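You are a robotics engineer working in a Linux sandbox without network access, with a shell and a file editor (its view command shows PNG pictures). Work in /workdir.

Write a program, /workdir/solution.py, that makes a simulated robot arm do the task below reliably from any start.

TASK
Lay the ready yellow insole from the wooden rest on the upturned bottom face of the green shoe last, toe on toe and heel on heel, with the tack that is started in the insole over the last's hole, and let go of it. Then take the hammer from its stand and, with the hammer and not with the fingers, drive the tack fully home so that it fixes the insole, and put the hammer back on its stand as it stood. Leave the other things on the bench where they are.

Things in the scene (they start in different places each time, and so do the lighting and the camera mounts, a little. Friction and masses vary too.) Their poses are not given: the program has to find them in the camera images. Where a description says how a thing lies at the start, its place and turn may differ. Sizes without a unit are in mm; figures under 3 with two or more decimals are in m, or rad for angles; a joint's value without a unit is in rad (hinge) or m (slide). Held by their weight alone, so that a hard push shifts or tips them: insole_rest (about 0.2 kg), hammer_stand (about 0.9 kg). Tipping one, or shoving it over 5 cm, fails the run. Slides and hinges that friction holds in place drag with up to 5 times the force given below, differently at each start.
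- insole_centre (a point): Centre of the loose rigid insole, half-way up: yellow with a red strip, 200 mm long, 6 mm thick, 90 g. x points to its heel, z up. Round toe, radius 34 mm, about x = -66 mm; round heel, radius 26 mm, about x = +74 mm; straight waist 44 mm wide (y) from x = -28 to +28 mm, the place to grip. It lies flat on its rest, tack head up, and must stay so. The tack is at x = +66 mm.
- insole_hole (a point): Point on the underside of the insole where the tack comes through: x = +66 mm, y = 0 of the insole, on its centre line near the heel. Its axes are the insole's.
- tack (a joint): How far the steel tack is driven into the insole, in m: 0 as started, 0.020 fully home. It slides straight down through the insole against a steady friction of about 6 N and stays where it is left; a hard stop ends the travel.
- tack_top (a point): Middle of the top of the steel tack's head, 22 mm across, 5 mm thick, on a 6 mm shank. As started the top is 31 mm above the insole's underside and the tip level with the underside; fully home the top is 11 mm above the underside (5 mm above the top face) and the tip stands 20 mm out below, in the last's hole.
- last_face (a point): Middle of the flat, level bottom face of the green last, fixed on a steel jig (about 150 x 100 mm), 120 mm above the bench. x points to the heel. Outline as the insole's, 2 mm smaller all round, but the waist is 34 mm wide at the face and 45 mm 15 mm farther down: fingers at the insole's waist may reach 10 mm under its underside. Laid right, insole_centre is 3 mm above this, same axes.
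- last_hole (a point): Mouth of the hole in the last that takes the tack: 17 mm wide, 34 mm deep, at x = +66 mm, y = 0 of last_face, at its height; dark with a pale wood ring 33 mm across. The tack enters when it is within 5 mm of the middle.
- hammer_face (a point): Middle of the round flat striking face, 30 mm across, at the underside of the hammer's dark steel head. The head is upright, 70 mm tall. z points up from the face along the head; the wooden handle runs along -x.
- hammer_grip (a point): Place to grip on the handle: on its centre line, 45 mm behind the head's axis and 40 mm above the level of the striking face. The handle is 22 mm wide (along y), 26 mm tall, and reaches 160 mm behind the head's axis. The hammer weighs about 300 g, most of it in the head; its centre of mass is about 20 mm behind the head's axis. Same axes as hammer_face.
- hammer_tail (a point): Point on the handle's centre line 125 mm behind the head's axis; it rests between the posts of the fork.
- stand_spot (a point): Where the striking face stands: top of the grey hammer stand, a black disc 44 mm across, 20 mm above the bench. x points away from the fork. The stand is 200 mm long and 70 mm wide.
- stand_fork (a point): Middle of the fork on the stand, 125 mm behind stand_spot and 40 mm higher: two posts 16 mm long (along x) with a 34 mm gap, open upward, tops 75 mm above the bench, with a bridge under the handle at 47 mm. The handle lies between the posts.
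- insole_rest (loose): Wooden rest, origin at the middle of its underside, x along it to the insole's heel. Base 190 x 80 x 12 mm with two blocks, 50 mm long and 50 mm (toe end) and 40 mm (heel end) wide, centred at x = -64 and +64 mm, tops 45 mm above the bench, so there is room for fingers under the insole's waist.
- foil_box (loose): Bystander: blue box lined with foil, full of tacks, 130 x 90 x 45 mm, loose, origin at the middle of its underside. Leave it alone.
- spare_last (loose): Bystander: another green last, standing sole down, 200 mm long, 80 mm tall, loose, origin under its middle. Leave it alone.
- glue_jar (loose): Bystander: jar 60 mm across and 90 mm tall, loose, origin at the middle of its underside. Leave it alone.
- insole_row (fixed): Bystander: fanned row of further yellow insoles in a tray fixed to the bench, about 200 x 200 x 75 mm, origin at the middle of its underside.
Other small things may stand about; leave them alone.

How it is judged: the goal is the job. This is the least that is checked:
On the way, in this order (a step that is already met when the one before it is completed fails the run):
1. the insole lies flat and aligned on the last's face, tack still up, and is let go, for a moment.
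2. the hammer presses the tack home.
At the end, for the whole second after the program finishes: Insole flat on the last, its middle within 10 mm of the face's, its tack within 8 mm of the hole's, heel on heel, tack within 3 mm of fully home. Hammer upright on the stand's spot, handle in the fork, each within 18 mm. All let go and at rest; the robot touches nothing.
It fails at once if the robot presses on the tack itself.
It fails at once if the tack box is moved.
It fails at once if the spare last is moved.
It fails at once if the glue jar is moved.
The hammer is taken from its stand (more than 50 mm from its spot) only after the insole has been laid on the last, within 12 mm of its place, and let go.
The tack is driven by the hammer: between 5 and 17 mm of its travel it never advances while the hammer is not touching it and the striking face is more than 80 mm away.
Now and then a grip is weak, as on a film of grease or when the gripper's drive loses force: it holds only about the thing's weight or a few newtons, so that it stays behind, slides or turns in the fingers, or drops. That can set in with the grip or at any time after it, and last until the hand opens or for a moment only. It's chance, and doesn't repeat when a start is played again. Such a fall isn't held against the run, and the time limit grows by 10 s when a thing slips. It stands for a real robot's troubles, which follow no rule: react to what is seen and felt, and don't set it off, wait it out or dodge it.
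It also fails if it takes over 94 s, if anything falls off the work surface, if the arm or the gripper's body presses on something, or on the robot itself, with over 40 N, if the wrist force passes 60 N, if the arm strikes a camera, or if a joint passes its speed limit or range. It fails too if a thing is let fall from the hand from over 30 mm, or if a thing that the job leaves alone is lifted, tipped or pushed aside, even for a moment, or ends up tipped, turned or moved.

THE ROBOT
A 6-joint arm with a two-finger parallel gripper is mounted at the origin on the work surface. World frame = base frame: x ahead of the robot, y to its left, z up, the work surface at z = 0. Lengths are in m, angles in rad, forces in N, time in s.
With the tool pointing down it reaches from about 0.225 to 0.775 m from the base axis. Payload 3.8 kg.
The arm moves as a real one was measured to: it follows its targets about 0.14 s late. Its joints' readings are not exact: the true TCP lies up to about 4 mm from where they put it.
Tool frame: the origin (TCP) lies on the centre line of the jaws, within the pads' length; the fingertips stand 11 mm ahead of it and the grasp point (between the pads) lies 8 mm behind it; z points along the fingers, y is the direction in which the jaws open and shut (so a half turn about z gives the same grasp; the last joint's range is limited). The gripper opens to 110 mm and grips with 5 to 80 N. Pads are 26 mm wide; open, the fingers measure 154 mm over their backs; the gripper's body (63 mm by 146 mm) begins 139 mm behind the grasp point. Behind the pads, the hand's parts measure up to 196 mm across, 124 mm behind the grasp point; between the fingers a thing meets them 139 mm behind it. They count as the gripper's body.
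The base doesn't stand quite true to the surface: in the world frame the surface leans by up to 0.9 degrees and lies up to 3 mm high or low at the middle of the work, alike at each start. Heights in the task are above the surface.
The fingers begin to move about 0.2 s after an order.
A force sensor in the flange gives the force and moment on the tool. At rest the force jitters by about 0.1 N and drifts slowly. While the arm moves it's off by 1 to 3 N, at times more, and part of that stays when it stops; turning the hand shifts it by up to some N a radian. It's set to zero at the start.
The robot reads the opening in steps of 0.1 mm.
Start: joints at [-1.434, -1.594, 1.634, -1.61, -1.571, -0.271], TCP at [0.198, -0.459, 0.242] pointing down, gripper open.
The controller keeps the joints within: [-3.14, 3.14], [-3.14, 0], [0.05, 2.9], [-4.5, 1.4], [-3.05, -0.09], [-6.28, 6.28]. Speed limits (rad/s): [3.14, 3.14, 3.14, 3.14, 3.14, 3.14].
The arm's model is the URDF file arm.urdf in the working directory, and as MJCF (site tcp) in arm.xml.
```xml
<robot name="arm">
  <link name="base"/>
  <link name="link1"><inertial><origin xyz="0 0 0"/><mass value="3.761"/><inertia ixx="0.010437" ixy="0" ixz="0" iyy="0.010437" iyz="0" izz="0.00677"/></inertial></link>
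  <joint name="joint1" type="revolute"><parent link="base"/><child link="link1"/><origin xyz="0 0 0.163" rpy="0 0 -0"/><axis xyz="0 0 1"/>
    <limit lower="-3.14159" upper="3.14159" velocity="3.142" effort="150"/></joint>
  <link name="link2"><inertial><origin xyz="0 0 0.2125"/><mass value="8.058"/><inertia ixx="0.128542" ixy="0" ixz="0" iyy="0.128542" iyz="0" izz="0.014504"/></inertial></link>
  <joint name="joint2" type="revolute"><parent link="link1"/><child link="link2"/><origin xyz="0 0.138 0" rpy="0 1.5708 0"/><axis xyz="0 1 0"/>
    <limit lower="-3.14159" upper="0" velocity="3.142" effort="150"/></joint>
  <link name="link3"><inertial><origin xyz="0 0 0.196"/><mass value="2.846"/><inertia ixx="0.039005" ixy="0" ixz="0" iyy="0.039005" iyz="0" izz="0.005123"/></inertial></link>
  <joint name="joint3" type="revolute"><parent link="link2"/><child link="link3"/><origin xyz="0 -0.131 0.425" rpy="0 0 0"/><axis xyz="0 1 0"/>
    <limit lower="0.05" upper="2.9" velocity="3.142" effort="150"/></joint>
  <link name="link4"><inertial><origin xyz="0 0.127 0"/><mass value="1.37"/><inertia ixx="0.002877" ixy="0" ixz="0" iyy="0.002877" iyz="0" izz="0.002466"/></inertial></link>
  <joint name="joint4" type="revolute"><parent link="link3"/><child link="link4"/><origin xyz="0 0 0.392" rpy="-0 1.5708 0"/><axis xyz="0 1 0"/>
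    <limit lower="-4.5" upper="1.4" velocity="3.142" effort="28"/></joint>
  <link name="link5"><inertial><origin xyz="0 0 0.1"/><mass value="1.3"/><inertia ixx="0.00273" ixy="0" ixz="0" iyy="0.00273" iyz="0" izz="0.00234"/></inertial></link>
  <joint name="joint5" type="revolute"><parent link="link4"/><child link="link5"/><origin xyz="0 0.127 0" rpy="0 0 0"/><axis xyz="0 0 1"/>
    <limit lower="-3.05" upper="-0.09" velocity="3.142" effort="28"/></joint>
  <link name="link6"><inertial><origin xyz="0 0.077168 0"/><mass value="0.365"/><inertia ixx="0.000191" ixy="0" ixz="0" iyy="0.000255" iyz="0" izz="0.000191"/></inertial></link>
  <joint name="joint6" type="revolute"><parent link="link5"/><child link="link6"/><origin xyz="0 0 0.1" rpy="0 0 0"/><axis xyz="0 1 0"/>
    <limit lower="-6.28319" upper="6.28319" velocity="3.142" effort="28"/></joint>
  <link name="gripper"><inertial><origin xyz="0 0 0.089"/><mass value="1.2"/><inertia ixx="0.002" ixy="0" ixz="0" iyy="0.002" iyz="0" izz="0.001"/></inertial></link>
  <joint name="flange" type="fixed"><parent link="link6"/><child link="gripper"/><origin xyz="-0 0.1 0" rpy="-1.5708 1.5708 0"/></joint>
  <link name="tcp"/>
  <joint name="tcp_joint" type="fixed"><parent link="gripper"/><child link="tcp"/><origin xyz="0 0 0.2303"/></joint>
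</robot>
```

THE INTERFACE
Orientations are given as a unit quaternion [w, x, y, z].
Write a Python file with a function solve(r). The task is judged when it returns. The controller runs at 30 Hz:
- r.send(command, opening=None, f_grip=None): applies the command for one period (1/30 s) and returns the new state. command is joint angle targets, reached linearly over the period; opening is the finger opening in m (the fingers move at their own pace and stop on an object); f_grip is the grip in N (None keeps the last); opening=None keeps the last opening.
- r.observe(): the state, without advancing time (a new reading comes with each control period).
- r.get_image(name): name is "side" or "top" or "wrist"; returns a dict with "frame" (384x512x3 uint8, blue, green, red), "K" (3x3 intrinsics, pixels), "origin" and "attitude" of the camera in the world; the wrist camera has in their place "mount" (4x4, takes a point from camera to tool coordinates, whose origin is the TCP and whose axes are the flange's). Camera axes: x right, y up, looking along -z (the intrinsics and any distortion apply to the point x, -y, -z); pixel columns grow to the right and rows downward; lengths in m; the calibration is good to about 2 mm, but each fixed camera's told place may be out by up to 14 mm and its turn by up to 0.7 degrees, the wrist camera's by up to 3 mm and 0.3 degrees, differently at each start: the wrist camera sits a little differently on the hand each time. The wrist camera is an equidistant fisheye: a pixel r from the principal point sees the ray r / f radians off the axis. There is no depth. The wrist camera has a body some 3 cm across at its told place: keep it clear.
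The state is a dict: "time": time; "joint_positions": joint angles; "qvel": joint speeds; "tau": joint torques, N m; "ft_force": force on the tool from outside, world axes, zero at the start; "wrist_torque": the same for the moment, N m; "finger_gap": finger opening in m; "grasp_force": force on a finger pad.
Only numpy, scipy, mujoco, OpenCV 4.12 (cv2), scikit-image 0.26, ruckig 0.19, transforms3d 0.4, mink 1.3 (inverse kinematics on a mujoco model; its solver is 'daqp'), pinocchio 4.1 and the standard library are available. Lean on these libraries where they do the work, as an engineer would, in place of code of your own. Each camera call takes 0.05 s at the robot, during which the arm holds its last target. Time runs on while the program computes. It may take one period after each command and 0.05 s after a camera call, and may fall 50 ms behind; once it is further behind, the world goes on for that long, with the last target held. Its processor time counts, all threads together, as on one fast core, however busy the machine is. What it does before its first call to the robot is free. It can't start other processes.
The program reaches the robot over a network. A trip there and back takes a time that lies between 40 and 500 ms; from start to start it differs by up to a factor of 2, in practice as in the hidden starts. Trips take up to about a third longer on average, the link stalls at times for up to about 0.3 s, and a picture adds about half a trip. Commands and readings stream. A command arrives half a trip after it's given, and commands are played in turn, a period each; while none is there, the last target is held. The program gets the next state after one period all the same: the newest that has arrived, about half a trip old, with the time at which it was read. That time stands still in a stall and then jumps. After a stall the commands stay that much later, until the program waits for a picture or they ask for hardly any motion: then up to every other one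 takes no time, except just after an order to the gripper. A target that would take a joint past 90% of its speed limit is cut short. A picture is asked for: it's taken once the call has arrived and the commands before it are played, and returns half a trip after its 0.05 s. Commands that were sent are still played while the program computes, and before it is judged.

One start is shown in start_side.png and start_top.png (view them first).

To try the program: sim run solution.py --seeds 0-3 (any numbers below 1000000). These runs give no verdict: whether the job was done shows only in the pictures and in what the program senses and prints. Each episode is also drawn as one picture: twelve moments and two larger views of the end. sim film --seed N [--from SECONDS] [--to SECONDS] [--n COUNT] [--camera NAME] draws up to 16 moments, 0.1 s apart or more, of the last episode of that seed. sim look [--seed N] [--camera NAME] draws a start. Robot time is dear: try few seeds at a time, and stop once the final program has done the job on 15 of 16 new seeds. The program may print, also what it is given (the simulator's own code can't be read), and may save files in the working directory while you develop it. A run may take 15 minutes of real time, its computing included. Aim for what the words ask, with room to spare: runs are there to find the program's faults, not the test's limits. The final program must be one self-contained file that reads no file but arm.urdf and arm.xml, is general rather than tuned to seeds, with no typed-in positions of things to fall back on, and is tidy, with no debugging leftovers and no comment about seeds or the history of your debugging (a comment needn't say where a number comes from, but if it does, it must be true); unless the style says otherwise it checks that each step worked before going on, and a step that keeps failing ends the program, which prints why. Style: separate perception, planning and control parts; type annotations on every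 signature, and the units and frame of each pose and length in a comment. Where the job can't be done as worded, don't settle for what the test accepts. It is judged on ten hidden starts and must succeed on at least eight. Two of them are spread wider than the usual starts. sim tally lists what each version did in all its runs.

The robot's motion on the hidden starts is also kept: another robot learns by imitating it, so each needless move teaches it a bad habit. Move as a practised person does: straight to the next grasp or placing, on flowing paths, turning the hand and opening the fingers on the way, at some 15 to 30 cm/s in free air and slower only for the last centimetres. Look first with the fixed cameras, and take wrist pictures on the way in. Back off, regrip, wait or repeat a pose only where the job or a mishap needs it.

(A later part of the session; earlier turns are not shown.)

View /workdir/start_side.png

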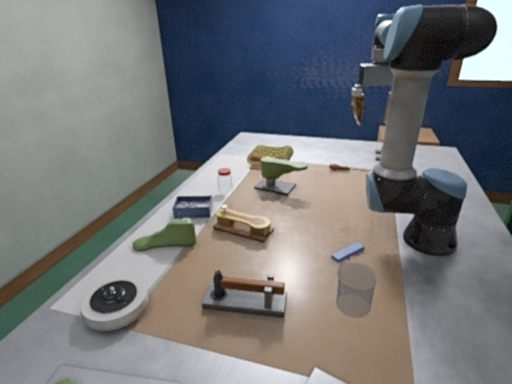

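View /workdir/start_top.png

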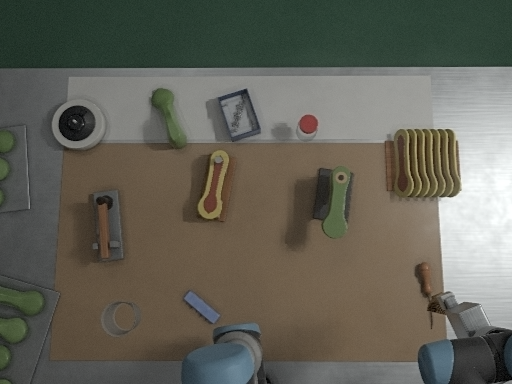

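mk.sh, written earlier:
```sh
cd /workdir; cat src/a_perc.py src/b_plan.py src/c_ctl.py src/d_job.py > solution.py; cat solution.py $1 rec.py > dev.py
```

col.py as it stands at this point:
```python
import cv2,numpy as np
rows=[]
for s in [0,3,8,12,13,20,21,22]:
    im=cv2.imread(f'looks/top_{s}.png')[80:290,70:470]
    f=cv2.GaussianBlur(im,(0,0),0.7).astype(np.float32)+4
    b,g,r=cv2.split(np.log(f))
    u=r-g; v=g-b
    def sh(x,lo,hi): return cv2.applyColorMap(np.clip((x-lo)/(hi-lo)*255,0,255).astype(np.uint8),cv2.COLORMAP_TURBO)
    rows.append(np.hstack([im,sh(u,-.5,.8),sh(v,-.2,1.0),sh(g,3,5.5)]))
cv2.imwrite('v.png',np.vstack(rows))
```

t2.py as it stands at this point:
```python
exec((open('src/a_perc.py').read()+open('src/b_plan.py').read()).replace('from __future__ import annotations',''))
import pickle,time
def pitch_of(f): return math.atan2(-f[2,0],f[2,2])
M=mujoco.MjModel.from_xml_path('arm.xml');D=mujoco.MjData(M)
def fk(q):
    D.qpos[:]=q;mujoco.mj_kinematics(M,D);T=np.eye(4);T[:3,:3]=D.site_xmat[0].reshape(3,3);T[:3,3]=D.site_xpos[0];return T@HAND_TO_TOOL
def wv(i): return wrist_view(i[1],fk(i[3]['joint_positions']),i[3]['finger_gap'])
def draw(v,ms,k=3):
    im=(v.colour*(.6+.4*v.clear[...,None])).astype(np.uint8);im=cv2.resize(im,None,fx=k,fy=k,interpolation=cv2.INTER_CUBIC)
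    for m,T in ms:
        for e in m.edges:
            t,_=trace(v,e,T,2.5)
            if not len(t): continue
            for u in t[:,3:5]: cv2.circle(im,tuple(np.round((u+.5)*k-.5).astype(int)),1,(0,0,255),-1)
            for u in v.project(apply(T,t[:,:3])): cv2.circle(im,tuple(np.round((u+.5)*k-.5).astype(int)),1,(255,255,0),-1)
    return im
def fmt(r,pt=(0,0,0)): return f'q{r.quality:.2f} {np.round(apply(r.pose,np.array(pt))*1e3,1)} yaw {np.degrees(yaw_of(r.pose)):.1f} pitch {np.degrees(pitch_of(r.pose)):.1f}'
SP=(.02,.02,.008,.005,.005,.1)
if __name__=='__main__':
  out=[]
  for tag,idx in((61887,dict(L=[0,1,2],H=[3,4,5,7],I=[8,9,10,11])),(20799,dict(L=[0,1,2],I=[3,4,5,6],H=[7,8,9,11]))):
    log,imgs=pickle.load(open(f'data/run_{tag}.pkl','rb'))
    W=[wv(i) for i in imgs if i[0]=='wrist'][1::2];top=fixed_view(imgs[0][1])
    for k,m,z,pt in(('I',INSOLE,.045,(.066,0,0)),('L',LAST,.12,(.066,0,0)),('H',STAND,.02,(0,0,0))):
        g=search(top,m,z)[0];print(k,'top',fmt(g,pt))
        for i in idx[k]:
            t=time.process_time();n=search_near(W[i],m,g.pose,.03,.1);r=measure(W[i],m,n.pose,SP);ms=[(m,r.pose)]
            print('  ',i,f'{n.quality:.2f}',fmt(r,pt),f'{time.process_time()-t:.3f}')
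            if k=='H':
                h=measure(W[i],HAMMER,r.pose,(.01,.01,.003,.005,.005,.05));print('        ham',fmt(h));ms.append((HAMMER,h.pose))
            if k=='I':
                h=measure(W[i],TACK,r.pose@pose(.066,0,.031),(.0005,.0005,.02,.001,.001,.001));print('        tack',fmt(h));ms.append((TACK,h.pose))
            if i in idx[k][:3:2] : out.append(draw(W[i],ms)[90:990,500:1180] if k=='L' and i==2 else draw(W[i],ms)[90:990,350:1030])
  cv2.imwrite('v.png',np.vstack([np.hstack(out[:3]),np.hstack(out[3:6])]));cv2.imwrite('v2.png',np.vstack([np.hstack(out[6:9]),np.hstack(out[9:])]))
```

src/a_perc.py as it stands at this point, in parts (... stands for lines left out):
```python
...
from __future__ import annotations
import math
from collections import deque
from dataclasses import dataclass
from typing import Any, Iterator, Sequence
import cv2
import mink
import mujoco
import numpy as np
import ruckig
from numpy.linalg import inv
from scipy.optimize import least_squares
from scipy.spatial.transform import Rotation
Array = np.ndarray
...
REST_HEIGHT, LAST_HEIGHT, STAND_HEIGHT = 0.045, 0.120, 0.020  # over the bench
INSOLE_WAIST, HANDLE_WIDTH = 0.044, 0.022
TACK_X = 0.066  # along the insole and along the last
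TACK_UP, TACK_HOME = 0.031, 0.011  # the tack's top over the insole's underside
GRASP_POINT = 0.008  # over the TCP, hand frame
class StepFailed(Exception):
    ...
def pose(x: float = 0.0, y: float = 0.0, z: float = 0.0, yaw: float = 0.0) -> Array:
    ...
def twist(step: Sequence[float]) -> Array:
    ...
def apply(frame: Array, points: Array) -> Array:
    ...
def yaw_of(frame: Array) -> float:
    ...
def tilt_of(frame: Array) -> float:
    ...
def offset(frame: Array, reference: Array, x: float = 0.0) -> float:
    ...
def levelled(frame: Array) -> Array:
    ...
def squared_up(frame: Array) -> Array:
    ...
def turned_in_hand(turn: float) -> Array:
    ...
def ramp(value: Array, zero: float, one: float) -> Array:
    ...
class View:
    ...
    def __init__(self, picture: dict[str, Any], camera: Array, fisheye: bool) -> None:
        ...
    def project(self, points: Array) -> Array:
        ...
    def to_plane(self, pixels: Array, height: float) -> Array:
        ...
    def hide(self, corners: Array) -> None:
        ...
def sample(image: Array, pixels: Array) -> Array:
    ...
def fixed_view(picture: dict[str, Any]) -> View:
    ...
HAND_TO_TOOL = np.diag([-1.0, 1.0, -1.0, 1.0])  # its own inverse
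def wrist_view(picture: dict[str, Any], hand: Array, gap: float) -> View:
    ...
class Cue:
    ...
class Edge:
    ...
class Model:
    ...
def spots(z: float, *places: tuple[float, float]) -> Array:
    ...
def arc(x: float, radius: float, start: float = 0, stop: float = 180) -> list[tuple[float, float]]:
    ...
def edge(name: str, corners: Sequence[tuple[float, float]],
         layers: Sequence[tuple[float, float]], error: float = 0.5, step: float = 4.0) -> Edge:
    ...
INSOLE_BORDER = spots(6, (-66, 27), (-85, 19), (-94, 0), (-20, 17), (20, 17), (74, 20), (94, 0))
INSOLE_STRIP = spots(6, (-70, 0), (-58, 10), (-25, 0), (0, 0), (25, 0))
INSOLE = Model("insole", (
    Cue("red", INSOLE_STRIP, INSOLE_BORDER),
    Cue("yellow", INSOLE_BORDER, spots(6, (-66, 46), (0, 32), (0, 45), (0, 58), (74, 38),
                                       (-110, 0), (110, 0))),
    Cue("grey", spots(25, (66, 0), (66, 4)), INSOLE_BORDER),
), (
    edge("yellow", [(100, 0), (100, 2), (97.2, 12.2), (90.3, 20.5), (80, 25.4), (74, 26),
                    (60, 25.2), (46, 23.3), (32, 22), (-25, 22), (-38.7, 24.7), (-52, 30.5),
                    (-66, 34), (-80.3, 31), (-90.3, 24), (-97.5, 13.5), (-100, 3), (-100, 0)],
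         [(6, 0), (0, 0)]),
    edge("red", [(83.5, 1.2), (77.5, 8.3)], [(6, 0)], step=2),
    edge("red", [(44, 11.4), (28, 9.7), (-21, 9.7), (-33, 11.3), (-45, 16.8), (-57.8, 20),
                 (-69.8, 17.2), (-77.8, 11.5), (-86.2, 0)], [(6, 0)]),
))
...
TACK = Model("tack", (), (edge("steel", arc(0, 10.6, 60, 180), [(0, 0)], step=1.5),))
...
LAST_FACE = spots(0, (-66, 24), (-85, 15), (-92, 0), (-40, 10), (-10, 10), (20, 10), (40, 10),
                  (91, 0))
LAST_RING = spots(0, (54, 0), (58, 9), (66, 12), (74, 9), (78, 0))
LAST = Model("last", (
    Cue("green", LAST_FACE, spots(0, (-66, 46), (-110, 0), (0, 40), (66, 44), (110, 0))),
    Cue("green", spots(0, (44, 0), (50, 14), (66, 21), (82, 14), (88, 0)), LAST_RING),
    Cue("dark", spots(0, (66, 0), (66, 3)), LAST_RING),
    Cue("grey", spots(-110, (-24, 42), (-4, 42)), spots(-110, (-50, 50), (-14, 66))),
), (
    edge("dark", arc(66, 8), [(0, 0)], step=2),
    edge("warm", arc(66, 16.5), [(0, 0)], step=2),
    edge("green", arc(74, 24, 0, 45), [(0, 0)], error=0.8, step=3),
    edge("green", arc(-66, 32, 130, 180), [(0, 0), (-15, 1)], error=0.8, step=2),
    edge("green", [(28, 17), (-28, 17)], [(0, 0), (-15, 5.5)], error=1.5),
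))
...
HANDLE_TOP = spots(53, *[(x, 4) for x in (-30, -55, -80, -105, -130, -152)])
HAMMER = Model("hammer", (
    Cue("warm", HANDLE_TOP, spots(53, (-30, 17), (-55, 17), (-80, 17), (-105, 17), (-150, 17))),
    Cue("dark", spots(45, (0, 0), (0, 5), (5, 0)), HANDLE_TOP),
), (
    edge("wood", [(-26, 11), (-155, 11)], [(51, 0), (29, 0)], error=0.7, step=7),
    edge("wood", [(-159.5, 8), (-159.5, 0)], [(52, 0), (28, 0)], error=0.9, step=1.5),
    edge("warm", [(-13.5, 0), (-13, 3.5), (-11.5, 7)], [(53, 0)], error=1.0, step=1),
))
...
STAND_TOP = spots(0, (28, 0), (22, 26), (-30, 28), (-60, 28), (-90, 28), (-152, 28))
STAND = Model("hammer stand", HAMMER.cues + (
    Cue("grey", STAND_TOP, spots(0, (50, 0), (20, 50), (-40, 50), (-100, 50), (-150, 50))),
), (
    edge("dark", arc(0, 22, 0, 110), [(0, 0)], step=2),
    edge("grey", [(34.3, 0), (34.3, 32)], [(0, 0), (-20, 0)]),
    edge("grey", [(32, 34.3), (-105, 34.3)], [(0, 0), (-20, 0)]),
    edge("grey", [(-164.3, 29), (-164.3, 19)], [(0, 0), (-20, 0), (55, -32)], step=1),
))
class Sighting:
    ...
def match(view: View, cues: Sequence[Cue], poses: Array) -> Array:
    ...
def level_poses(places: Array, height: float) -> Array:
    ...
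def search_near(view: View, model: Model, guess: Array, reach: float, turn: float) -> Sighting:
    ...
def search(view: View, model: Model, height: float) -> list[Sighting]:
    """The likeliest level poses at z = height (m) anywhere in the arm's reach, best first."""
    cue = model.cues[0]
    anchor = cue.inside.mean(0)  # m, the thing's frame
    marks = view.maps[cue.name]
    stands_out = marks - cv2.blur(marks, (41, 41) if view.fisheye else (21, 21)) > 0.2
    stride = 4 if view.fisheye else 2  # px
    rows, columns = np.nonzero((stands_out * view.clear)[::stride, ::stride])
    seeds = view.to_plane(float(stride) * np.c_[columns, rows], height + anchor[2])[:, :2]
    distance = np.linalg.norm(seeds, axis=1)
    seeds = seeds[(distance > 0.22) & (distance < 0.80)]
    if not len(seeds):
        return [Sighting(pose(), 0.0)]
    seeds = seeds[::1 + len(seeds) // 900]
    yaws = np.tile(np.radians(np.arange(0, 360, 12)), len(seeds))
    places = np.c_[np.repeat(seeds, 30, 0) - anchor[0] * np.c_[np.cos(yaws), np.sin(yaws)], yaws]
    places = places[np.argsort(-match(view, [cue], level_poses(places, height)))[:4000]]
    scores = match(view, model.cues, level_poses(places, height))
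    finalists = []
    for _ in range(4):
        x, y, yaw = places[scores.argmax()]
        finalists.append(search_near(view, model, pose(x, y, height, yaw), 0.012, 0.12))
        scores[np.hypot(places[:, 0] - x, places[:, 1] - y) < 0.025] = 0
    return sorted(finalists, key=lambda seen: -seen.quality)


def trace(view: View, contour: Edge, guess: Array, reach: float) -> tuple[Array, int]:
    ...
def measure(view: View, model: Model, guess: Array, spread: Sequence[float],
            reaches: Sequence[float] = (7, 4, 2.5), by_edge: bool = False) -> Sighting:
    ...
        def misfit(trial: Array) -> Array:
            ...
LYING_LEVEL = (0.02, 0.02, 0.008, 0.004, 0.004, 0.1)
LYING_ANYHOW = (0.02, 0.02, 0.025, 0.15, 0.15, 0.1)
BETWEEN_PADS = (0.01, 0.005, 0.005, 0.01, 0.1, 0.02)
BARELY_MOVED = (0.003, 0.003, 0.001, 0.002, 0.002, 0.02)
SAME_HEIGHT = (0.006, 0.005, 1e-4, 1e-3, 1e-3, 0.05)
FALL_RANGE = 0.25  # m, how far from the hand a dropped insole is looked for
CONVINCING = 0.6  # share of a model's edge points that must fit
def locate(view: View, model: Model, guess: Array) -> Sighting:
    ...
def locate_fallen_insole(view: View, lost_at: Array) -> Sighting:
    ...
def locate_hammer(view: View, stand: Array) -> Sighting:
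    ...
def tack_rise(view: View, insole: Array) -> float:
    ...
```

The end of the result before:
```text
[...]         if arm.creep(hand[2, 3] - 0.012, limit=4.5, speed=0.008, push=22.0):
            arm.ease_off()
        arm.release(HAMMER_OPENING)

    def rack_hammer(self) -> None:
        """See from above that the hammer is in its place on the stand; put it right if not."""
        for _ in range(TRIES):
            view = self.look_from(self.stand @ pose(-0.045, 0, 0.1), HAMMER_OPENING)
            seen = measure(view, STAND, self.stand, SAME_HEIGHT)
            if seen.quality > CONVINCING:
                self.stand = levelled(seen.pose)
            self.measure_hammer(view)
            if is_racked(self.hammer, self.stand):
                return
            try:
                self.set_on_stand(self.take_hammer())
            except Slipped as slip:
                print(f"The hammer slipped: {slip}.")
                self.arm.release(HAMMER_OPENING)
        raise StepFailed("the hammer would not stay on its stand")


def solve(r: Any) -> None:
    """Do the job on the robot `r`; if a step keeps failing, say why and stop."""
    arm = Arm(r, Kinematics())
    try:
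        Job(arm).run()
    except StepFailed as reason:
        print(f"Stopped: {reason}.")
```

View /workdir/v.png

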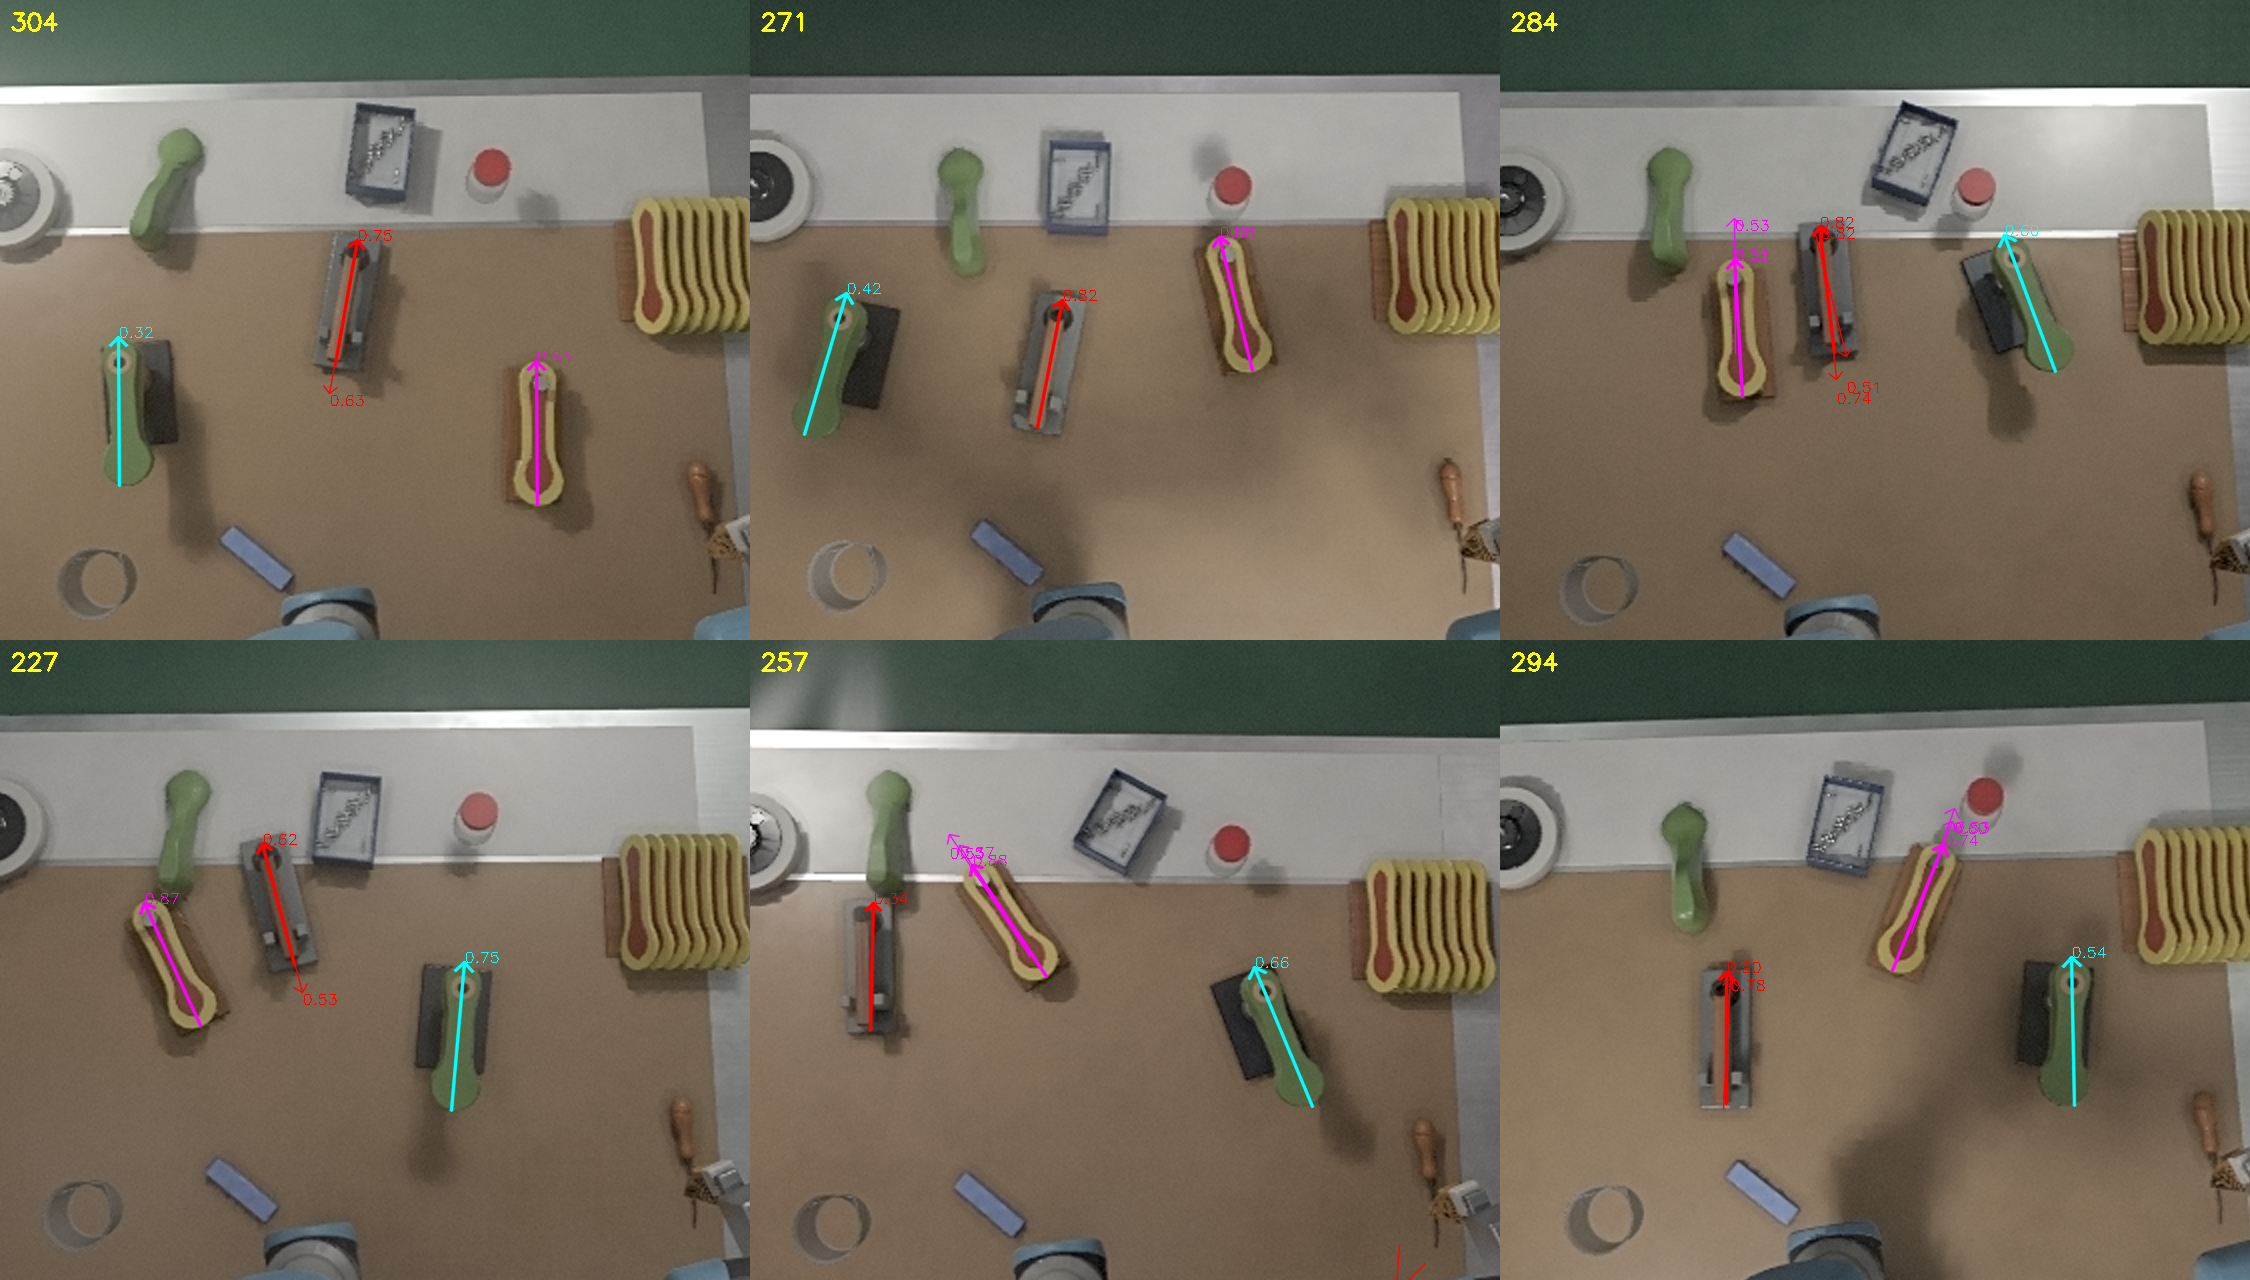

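```bash
cd /workdir && cat > t18.py <<'E'
exec(open('an.py').read())
import glob
d=pickle.load(open(sorted(glob.glob('data/cap*'))[0],'rb'))['top']
V={}
for s in list(range(72))+list(range(200,340)):
    d['frame']=cv2.imread(f'looks/top_{s}.png');V[s]=fixed_view(d)
def ev(m,z,ref=None):
    R=[];P={}
    for s,v in V.items():
        F=search(v,m,z);r=F[0];y=yaw_of(r.pose);P[s]=r.pose
        A=[f for f in F if offset(f.pose,r.pose)>.04 or abs(math.remainder(yaw_of(f.pose)-y,6.283))>.5]
        alt=A[0].quality if A else 0
        R.append((s,r.quality,alt/r.quality,*(A[0].pose[:2,3] if A else (0,0)),offset(r.pose,ref[s])*1e3 if ref else 0,np.degrees(y-yaw_of(ref[s])) if ref else 0))
    a=np.array(R).round(2);np.set_printoptions(suppress=True,linewidth=150)
    print(m.name,'q',np.percentile(a[:,1],[0,5,50]),'ratio',np.percentile(a[:,2],[50,95,100]),'shift',a[:,5].max(),np.abs(a[:,6]).max());print(a[np.argsort(-a[:,2])[:4]]);return P
ref=ev(STAND,.02)
def S(n,*c): return Model(n,STAND.cues+c,STAND.edges)
ev(S('posts',Cue('dark',spots(0,(0,17),(12,12)),spots(55,(-125,24)))),.02,ref)
ev(S('headgrey',Cue('warm',spots(53,(-30,0),(-152,0)),spots(45,(0,0),(10,0),(20,0)))),.02,ref)
ev(S('disc',Cue('dark',spots(0,(0,17),(12,12),(-12,14)),spots(0,(-40,25),(26,26),(-70,25)))),.02,ref)
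ev(LAST,.12)
E
python t18.py
```

```text
hammer stand q [0.34   0.5955 0.81  ] ratio [0.53 0.8  0.91] shift 0.0 0.0
[[284.     0.82   0.91   0.51   0.02   0.     0.  ]
 [227.     0.62   0.86   0.56   0.08   0.     0.  ]
 [324.     0.88   0.85   0.51  -0.15   0.     0.  ]
 [304.     0.75   0.84   0.49   0.03   0.     0.  ]]
posts q [0.27   0.4855 0.76  ] ratio [0.39   0.6045 0.98  ] shift 997.48 175.81
[[ 222.      0.31    0.98    0.03   -0.63  909.49  169.32]
 [  21.      0.27    0.96    0.02   -0.63  997.48  171.76]
 [ 257.      0.28    0.91    0.01   -0.6   983.74 -175.81]
 [ 217.      0.27    0.84    0.05    0.26    1.38    0.17]]
headgrey q [0.24  0.491 0.68 ] ratio [0.34   0.6845 0.9   ] shift 10.94 3.8
[[331.     0.7    0.9    0.48   0.08   6.43  -1.63]
 [217.     0.24   0.87   0.18   0.07   2.67   0.04]
 [ 23.     0.67   0.85   0.36  -0.22   6.99  -0.09]
 [284.     0.76   0.83   0.52   0.03   9.55  -1.06]]
disc q [0.21 0.42 0.68] ratio [0.435  0.6945 0.91  ] shift 983.75 175.8
[[ 257.      0.28    0.91    0.01   -0.6   983.75 -175.8 ]
 [  32.      0.44    0.78    0.02   -0.42    1.72    1.21]
 [ 217.      0.21    0.78   -0.     -0.67  788.19  128.26]
 [ 209.      0.42    0.74    0.01   -0.46    2.36    0.6 ]]
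last q [0.31   0.5355 0.69  ] ratio [0.36 0.57 0.86] shift 0.0 0.0
[[304.     0.32   0.86   0.21   0.62   0.     0.  ]
 [271.     0.42   0.84   0.22   0.62   0.     0.  ]
 [219.     0.45   0.78   0.19   0.61   0.     0.  ]
 [ 41.     0.31   0.7    0.15   0.64   0.     0.  ]]
```

```bash
cd /workdir && python - <<'E'
p='src/a_perc.py';s=open(p).read()
s=s.replace('''z = height (m) anywhere in the arm's reach, best first."""''','''z = height (m) in the arm's reach ahead of it, best first."""''')
s=s.replace('''    seeds = seeds[(distance > 0.22) & (distance < 0.80)]''','''    seeds = seeds[(distance > 0.22) & (distance < 0.80) & (seeds[:, 0] > 0.45 * distance)]''')
open(p,'w').write(s)
E
sh mk.sh; head -5 t2.py; cat >> t18.py <<'E'
for m,z in((INSOLE,.045),(LAST,.12),(STAND,.02)):
    P=ev(m,z);b=[np.degrees(math.atan2(p[1,3],p[0,3])) for p in P.values()];print('bearing',min(b),max(b))
E
python t18.py
```

```text
exec((open('src/a_perc.py').read()+open('src/b_plan.py').read()).replace('from __future__ import annotations',''))
import pickle,time
def pitch_of(f): return math.atan2(-f[2,0],f[2,2])
M=mujoco.MjModel.from_xml_path('arm.xml');D=mujoco.MjData(M)
def fk(q):
hammer stand q [0.35   0.5955 0.81  ] ratio [0.53 0.8  0.98] shift 0.0 0.0
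[[257.     0.35   0.98   0.64   0.34   0.     0.  ]
 [284.     0.82   0.91   0.51   0.02   0.     0.  ]
 [227.     0.62   0.86   0.56   0.08   0.     0.  ]
 [304.     0.75   0.85   0.49   0.03   0.     0.  ]]
posts q [0.21   0.4955 0.76  ] ratio [0.29 0.53 0.94] shift 763.08 41.12
[[257.     0.21   0.94   0.64   0.34 763.08  41.12]
 [217.     0.27   0.84   0.05   0.26   1.41   0.13]
 [209.     0.46   0.78   0.52   0.06   2.42   0.25]
 [324.     0.81   0.76   0.51  -0.15   1.95  -0.35]]
headgrey q [0.24  0.491 0.68 ] ratio [0.34 0.69 0.9 ] shift 411.01 85.72
[[331.     0.7    0.9    0.48   0.08   6.43  -1.63]
 [217.     0.24   0.87   0.18   0.07   2.77   0.24]
 [ 23.     0.67   0.85   0.36  -0.22   6.99  -0.09]
 [284.     0.76   0.83   0.52   0.03   9.55  -1.06]]
disc q [0.21 0.42 0.68] ratio [0.28 0.54 0.92] shift 788.13 128.22
[[257.     0.21   0.92   0.04   0.27   0.     0.  ]
 [230.     0.78   0.7    0.68   0.06   3.05   1.01]
 [331.     0.68   0.67   0.48   0.08   2.06   1.51]
 [324.     0.77   0.63   0.51  -0.15   4.21  -1.38]]
last q [0.31   0.5355 0.69  ] ratio [0.1    0.3245 0.37  ] shift 0.0 0.0
[[ 60.     0.62   0.37   0.29   0.61   0.     0.  ]
 [298.     0.5    0.37   0.3    0.61   0.     0.  ]
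 [291.     0.61   0.36   0.29   0.61   0.     0.  ]
 [234.     0.66   0.36   0.3    0.61   0.     0.  ]]
insole q [0.72 0.81 0.87] ratio [0.35 0.62 0.75] shift 0.0 0.0
[[ 32.     0.79   0.75   0.67  -0.18   0.     0.  ]
 [  9.     0.83   0.72   0.63   0.23   0.     0.  ]
 [294.     0.74   0.72   0.7   -0.12   0.     0.  ]
 [279.     0.82   0.64   0.63   0.11   0.     0.  ]]
bearing -43.404426288275396 43.70224468038877
last q [0.31   0.5355 0.69  ] ratio [0.1    0.3245 0.37  ] shift 0.0 0.0
[[ 60.     0.62   0.37   0.29   0.61   0.     0.  ]
 [298.     0.5    0.37   0.3    0.61   0.     0.  ]
 [291.     0.61   0.36   0.29   0.61   0.     0.  ]
 [234.     0.66   0.36   0.3    0.61   0.     0.  ]]
bearing -47.34528419845329 47.30625130116118
hammer stand q [0.35   0.5955 0.81  ] ratio [0.53 0.8  0.98] shift 0.0 0.0
[[257.     0.35   0.98   0.64   0.34   0.     0.  ]
 [284.     0.82   0.91   0.51   0.02   0.     0.  ]
 [227.     0.62   0.86   0.56   0.08   0.     0.  ]
 [304.     0.75   0.85   0.49   0.03   0.     0.  ]]
bearing -42.45869904048581 44.38414117182262
```

```bash
cd /workdir && python - <<'E'
s=open('t18.py').read()
s=s[:s.index('ref=ev(STAND')]+'''
X=(-30,-55,-80,-105,-150)
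posts=Cue('dark',spots(0,(0,17),(12,12)),spots(55,(-125,24)))
disc=Cue('dark',spots(0,(0,17),(12,12),(-12,14)),spots(0,(-40,25),(26,26),(-70,25)))
w=Cue('warm',HANDLE_TOP,spots(15,*[(x,26) for x in X]))
w2=Cue('warm',HANDLE_TOP,spots(27,*[(x,22) for x in X]))
c=STAND.cues
ref=ev(Model('w+posts',(w,c[1],c[2],posts),()),.02)
ev(Model('w2+posts',(w2,c[1],c[2],posts),()),.02,ref)
ev(Model('w+disc',(w,c[1],c[2],disc),()),.02,ref)
ev(Model('w2+disc',(w2,c[1],c[2],disc),()),.02,ref)
ev(Model('w2',(w2,c[1],c[2]),()),.02,ref)
for s in (257,217):
    v=V[s];print(ref[s][:2,3],[round(match(v,[k],ref[s][None])[0],2) for k in (*c,w,w2,posts,disc)])
    ims=globals().setdefault('ims',[]);im=cv2.resize(v.colour.astype(np.uint8),None,fx=2,fy=2)
    for f in search(v,STAND,.02):
        p=(v.project(apply(f.pose,np.array([[-.16,0,0],[.03,0,0]])))*2+.5).astype(int);cv2.arrowedLine(im,tuple(p[0]),tuple(p[1]),(0,0,255),1);cv2.putText(im,'%.2f'%f.quality,tuple(p[1]),0,.5,(0,255,255),1)
    ims.append(im)
cv2.imwrite('v.png',np.hstack(ims))
'''
open('t18.py','w').write(s)
E
python t18.py
```

View /workdir/v.png

```text
w+posts q [0.27   0.5955 0.825 ] ratio [0.33 0.53 0.97] shift 0.0 0.0
[[257.     0.27   0.97   0.64   0.34   0.     0.  ]
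 [217.     0.35   0.93   0.04   0.26   0.     0.  ]
 [209.     0.47   0.78   0.52   0.06   0.     0.  ]
 [324.     0.84   0.76   0.51  -0.15   0.     0.  ]]
w2+posts q [0.26 0.59 0.82] ratio [0.32 0.53 0.92] shift 597.79 125.6
[[ 257.      0.26    0.92    0.04    0.27  597.79 -125.6 ]
 [ 217.      0.33    0.88    0.04    0.26    1.12   -0.12]
 [ 209.      0.47    0.78    0.52    0.06    0.      0.  ]
 [ 324.      0.84    0.76    0.51   -0.15    0.28   -0.06]]
w+disc q [0.26 0.48 0.75] ratio [0.32 0.54 0.71] shift 790.13 129.65
[[230.     0.82   0.71   0.68   0.06   1.94  -0.06]
 [257.     0.26   0.7    0.63   0.34   2.14   1.24]
 [331.     0.72   0.68   0.48   0.08   0.64   0.93]
 [ 14.     0.8    0.63   0.68   0.04   2.96   0.21]]
w2+disc q [0.23 0.48 0.74] ratio [0.3    0.5345 0.78  ] shift 786.2 131.37
[[257.     0.23   0.78   0.64   0.34   2.47   1.24]
 [230.     0.82   0.71   0.68   0.06   1.91   0.  ]
 [331.     0.71   0.68   0.48   0.08   0.93   0.7 ]
 [324.     0.8    0.63   0.51  -0.15   2.44  -0.75]]
w2 q [0.43   0.6655 0.87  ] ratio [0.57 0.81 0.96] shift 430.27 302.71
[[ 257.      0.44    0.96    0.64    0.34  430.27 -302.71]
 [ 284.      0.85    0.91    0.51    0.02    4.37    1.63]
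 [ 227.      0.65    0.87    0.56    0.08    0.27    0.38]
 [ 304.      0.79    0.87    0.5     0.03    0.8    -0.19]]
[0.04306857 0.26803424] [np.float64(0.36), np.float64(1.0), np.float64(0.57), np.float64(0.48), np.float64(0.42), np.float64(1.0), np.float64(0.9)]
[ 0.6529796  -0.22729909] [np.float64(0.58), np.float64(0.64), np.float64(0.92), np.float64(0.74), np.float64(0.71), np.float64(0.79), np.float64(0.48)]
```

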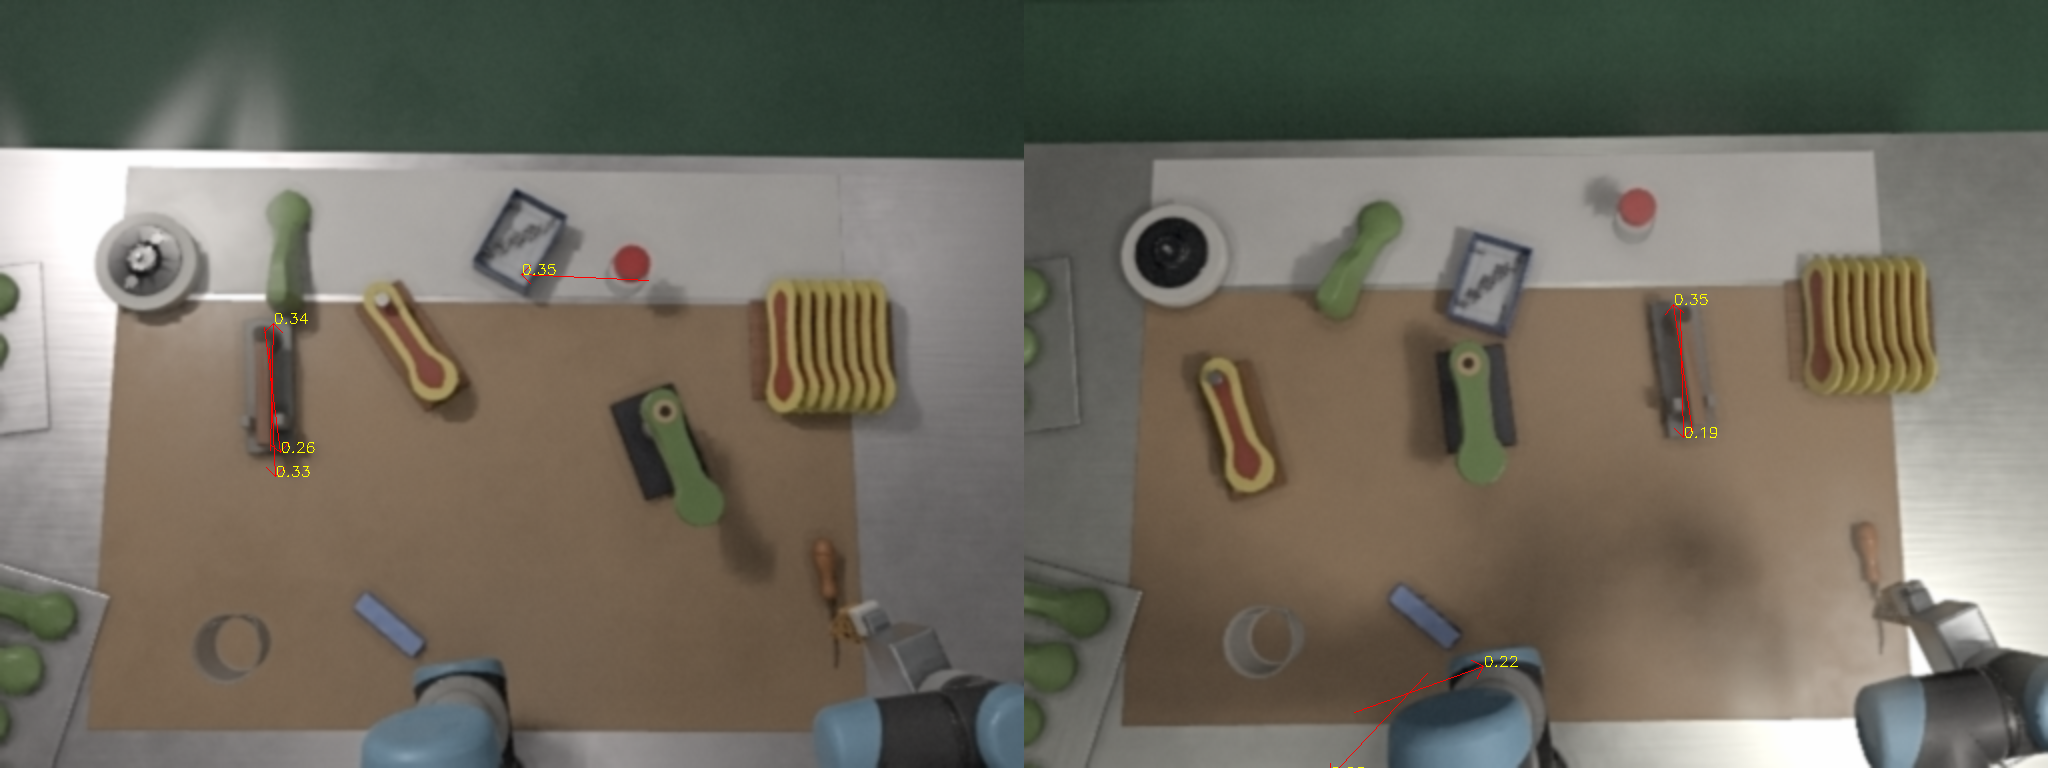

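```bash
cd /workdir && python - <<'E'
s=open('t18.py').read()
s=s[:s.index("ref=ev(Model('w+posts'")]+'''
def wc(xs): return Cue('warm',spots(53,*[(x,4) for x in xs]),spots(15,*[(x,26) for x in xs]))
wa,wb=wc((-30,-55,-80)),wc((-105,-150))
wf=wc((-30,-55,-80,-105,-150))
hd=Cue('dark',np.vstack([c[1].inside,disc.inside]),np.vstack([c[1].outside,posts.outside]))
hd2=Cue('dark',np.vstack([c[1].inside,disc.inside]),np.vstack([spots(0,(-40,25),(26,26),(-70,25)),posts.outside]))
hw=Cue('warm',spots(53,(-30,0),(-152,0)),spots(45,(0,0),(10,0),(20,0)))
ref=ev(Model('a',(wf,wa,wb,c[1],c[2],disc),()),.02)
for n,k in dict(b=(wf,wa,wb,hd,c[2]),c=(wf,wa,wb,hd2,c[2]),d=(wf,wa,wb,c[1],c[2],posts),e=(wf,wa,hd2,c[2],hw),f=(wf,wa,c[1],c[2],disc),g=(wf,wa,c[1],c[2],disc,posts)).items(): ev(Model(n,k,()),.02,ref)
print(ref[257][:2,3],ref[217][:2,3])
'''
open('t18.py','w').write(s)
E
python t18.py
```

```text
a q [0.12   0.3855 0.67  ] ratio [0.18   0.5145 0.69  ] shift 0.0 0.0
[[331.     0.65   0.69   0.48   0.08   0.     0.  ]
 [257.     0.14   0.68   0.48   0.33   0.     0.  ]
 [324.     0.75   0.63   0.51  -0.15   0.     0.  ]
 [230.     0.79   0.6    0.68   0.05   0.     0.  ]]
b q [0.25  0.491 0.75 ] ratio [0.37   0.6845 0.92  ] shift 4.02 1.36
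[[209.     0.42   0.92   0.52   0.06   0.86   0.18]
 [257.     0.3    0.81   0.47   0.33   1.45   0.  ]
 [324.     0.8    0.79   0.51  -0.15   1.59   0.55]
 [ 23.     0.76   0.74   0.36  -0.22   1.37   0.73]]
c q [0.23   0.5055 0.755 ] ratio [0.4   0.709 0.84 ] shift 3.68 1.24
[[209.     0.6    0.84   0.53   0.06   1.19   0.27]
 [331.     0.8    0.82   0.49   0.08   1.19  -0.85]
 [324.     0.82   0.81   0.51  -0.15   1.78   0.56]
 [284.     0.77   0.78   0.53   0.03   2.07   0.7 ]]
d q [0.19 0.46 0.75] ratio [0.21   0.5045 0.78  ] shift 4.91 3.36
[[209.     0.43   0.78   0.52   0.06   0.66  -0.46]
 [324.     0.78   0.77   0.51  -0.15   1.97   0.71]
 [ 23.     0.73   0.68   0.36  -0.22   3.22   2.  ]
 [331.     0.75   0.67   0.48   0.08   0.59  -0.51]]
e q [0.22  0.481 0.68 ] ratio [0.32  0.709 0.91 ] shift 7.1 3.11
[[331.     0.67   0.91   0.48   0.08   5.23   0.56]
 [327.     0.56   0.83   0.36   0.26   5.7    0.17]
 [ 23.     0.65   0.8    0.37  -0.22   6.05   0.79]
 [284.     0.74   0.8    0.53   0.03   3.19   0.59]]
f q [0.15   0.4355 0.71  ] ratio [0.24   0.5345 0.79  ] shift 150.34 171.44
[[ 257.      0.15    0.79    0.63    0.32  150.34 -171.44]
 [ 331.      0.69    0.68    0.48    0.08    0.21    0.52]
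 [ 217.      0.17    0.67    0.03    0.22    0.82    0.83]
 [ 209.      0.41    0.62    0.55    0.05    0.05    0.01]]
g q [0.1    0.3755 0.68  ] ratio [0.18   0.4145 0.92  ] shift 132.12 167.79
[[ 257.      0.1     0.92    0.62    0.32  132.12 -167.79]
 [ 217.      0.13    0.83    0.03    0.22    0.98    0.83]
 [ 324.      0.72    0.56    0.51   -0.15    0.38    0.22]
 [ 331.      0.61    0.56    0.48    0.08    0.91    0.27]]
[0.63530734 0.34355843] [ 0.65458428 -0.22622738]
```

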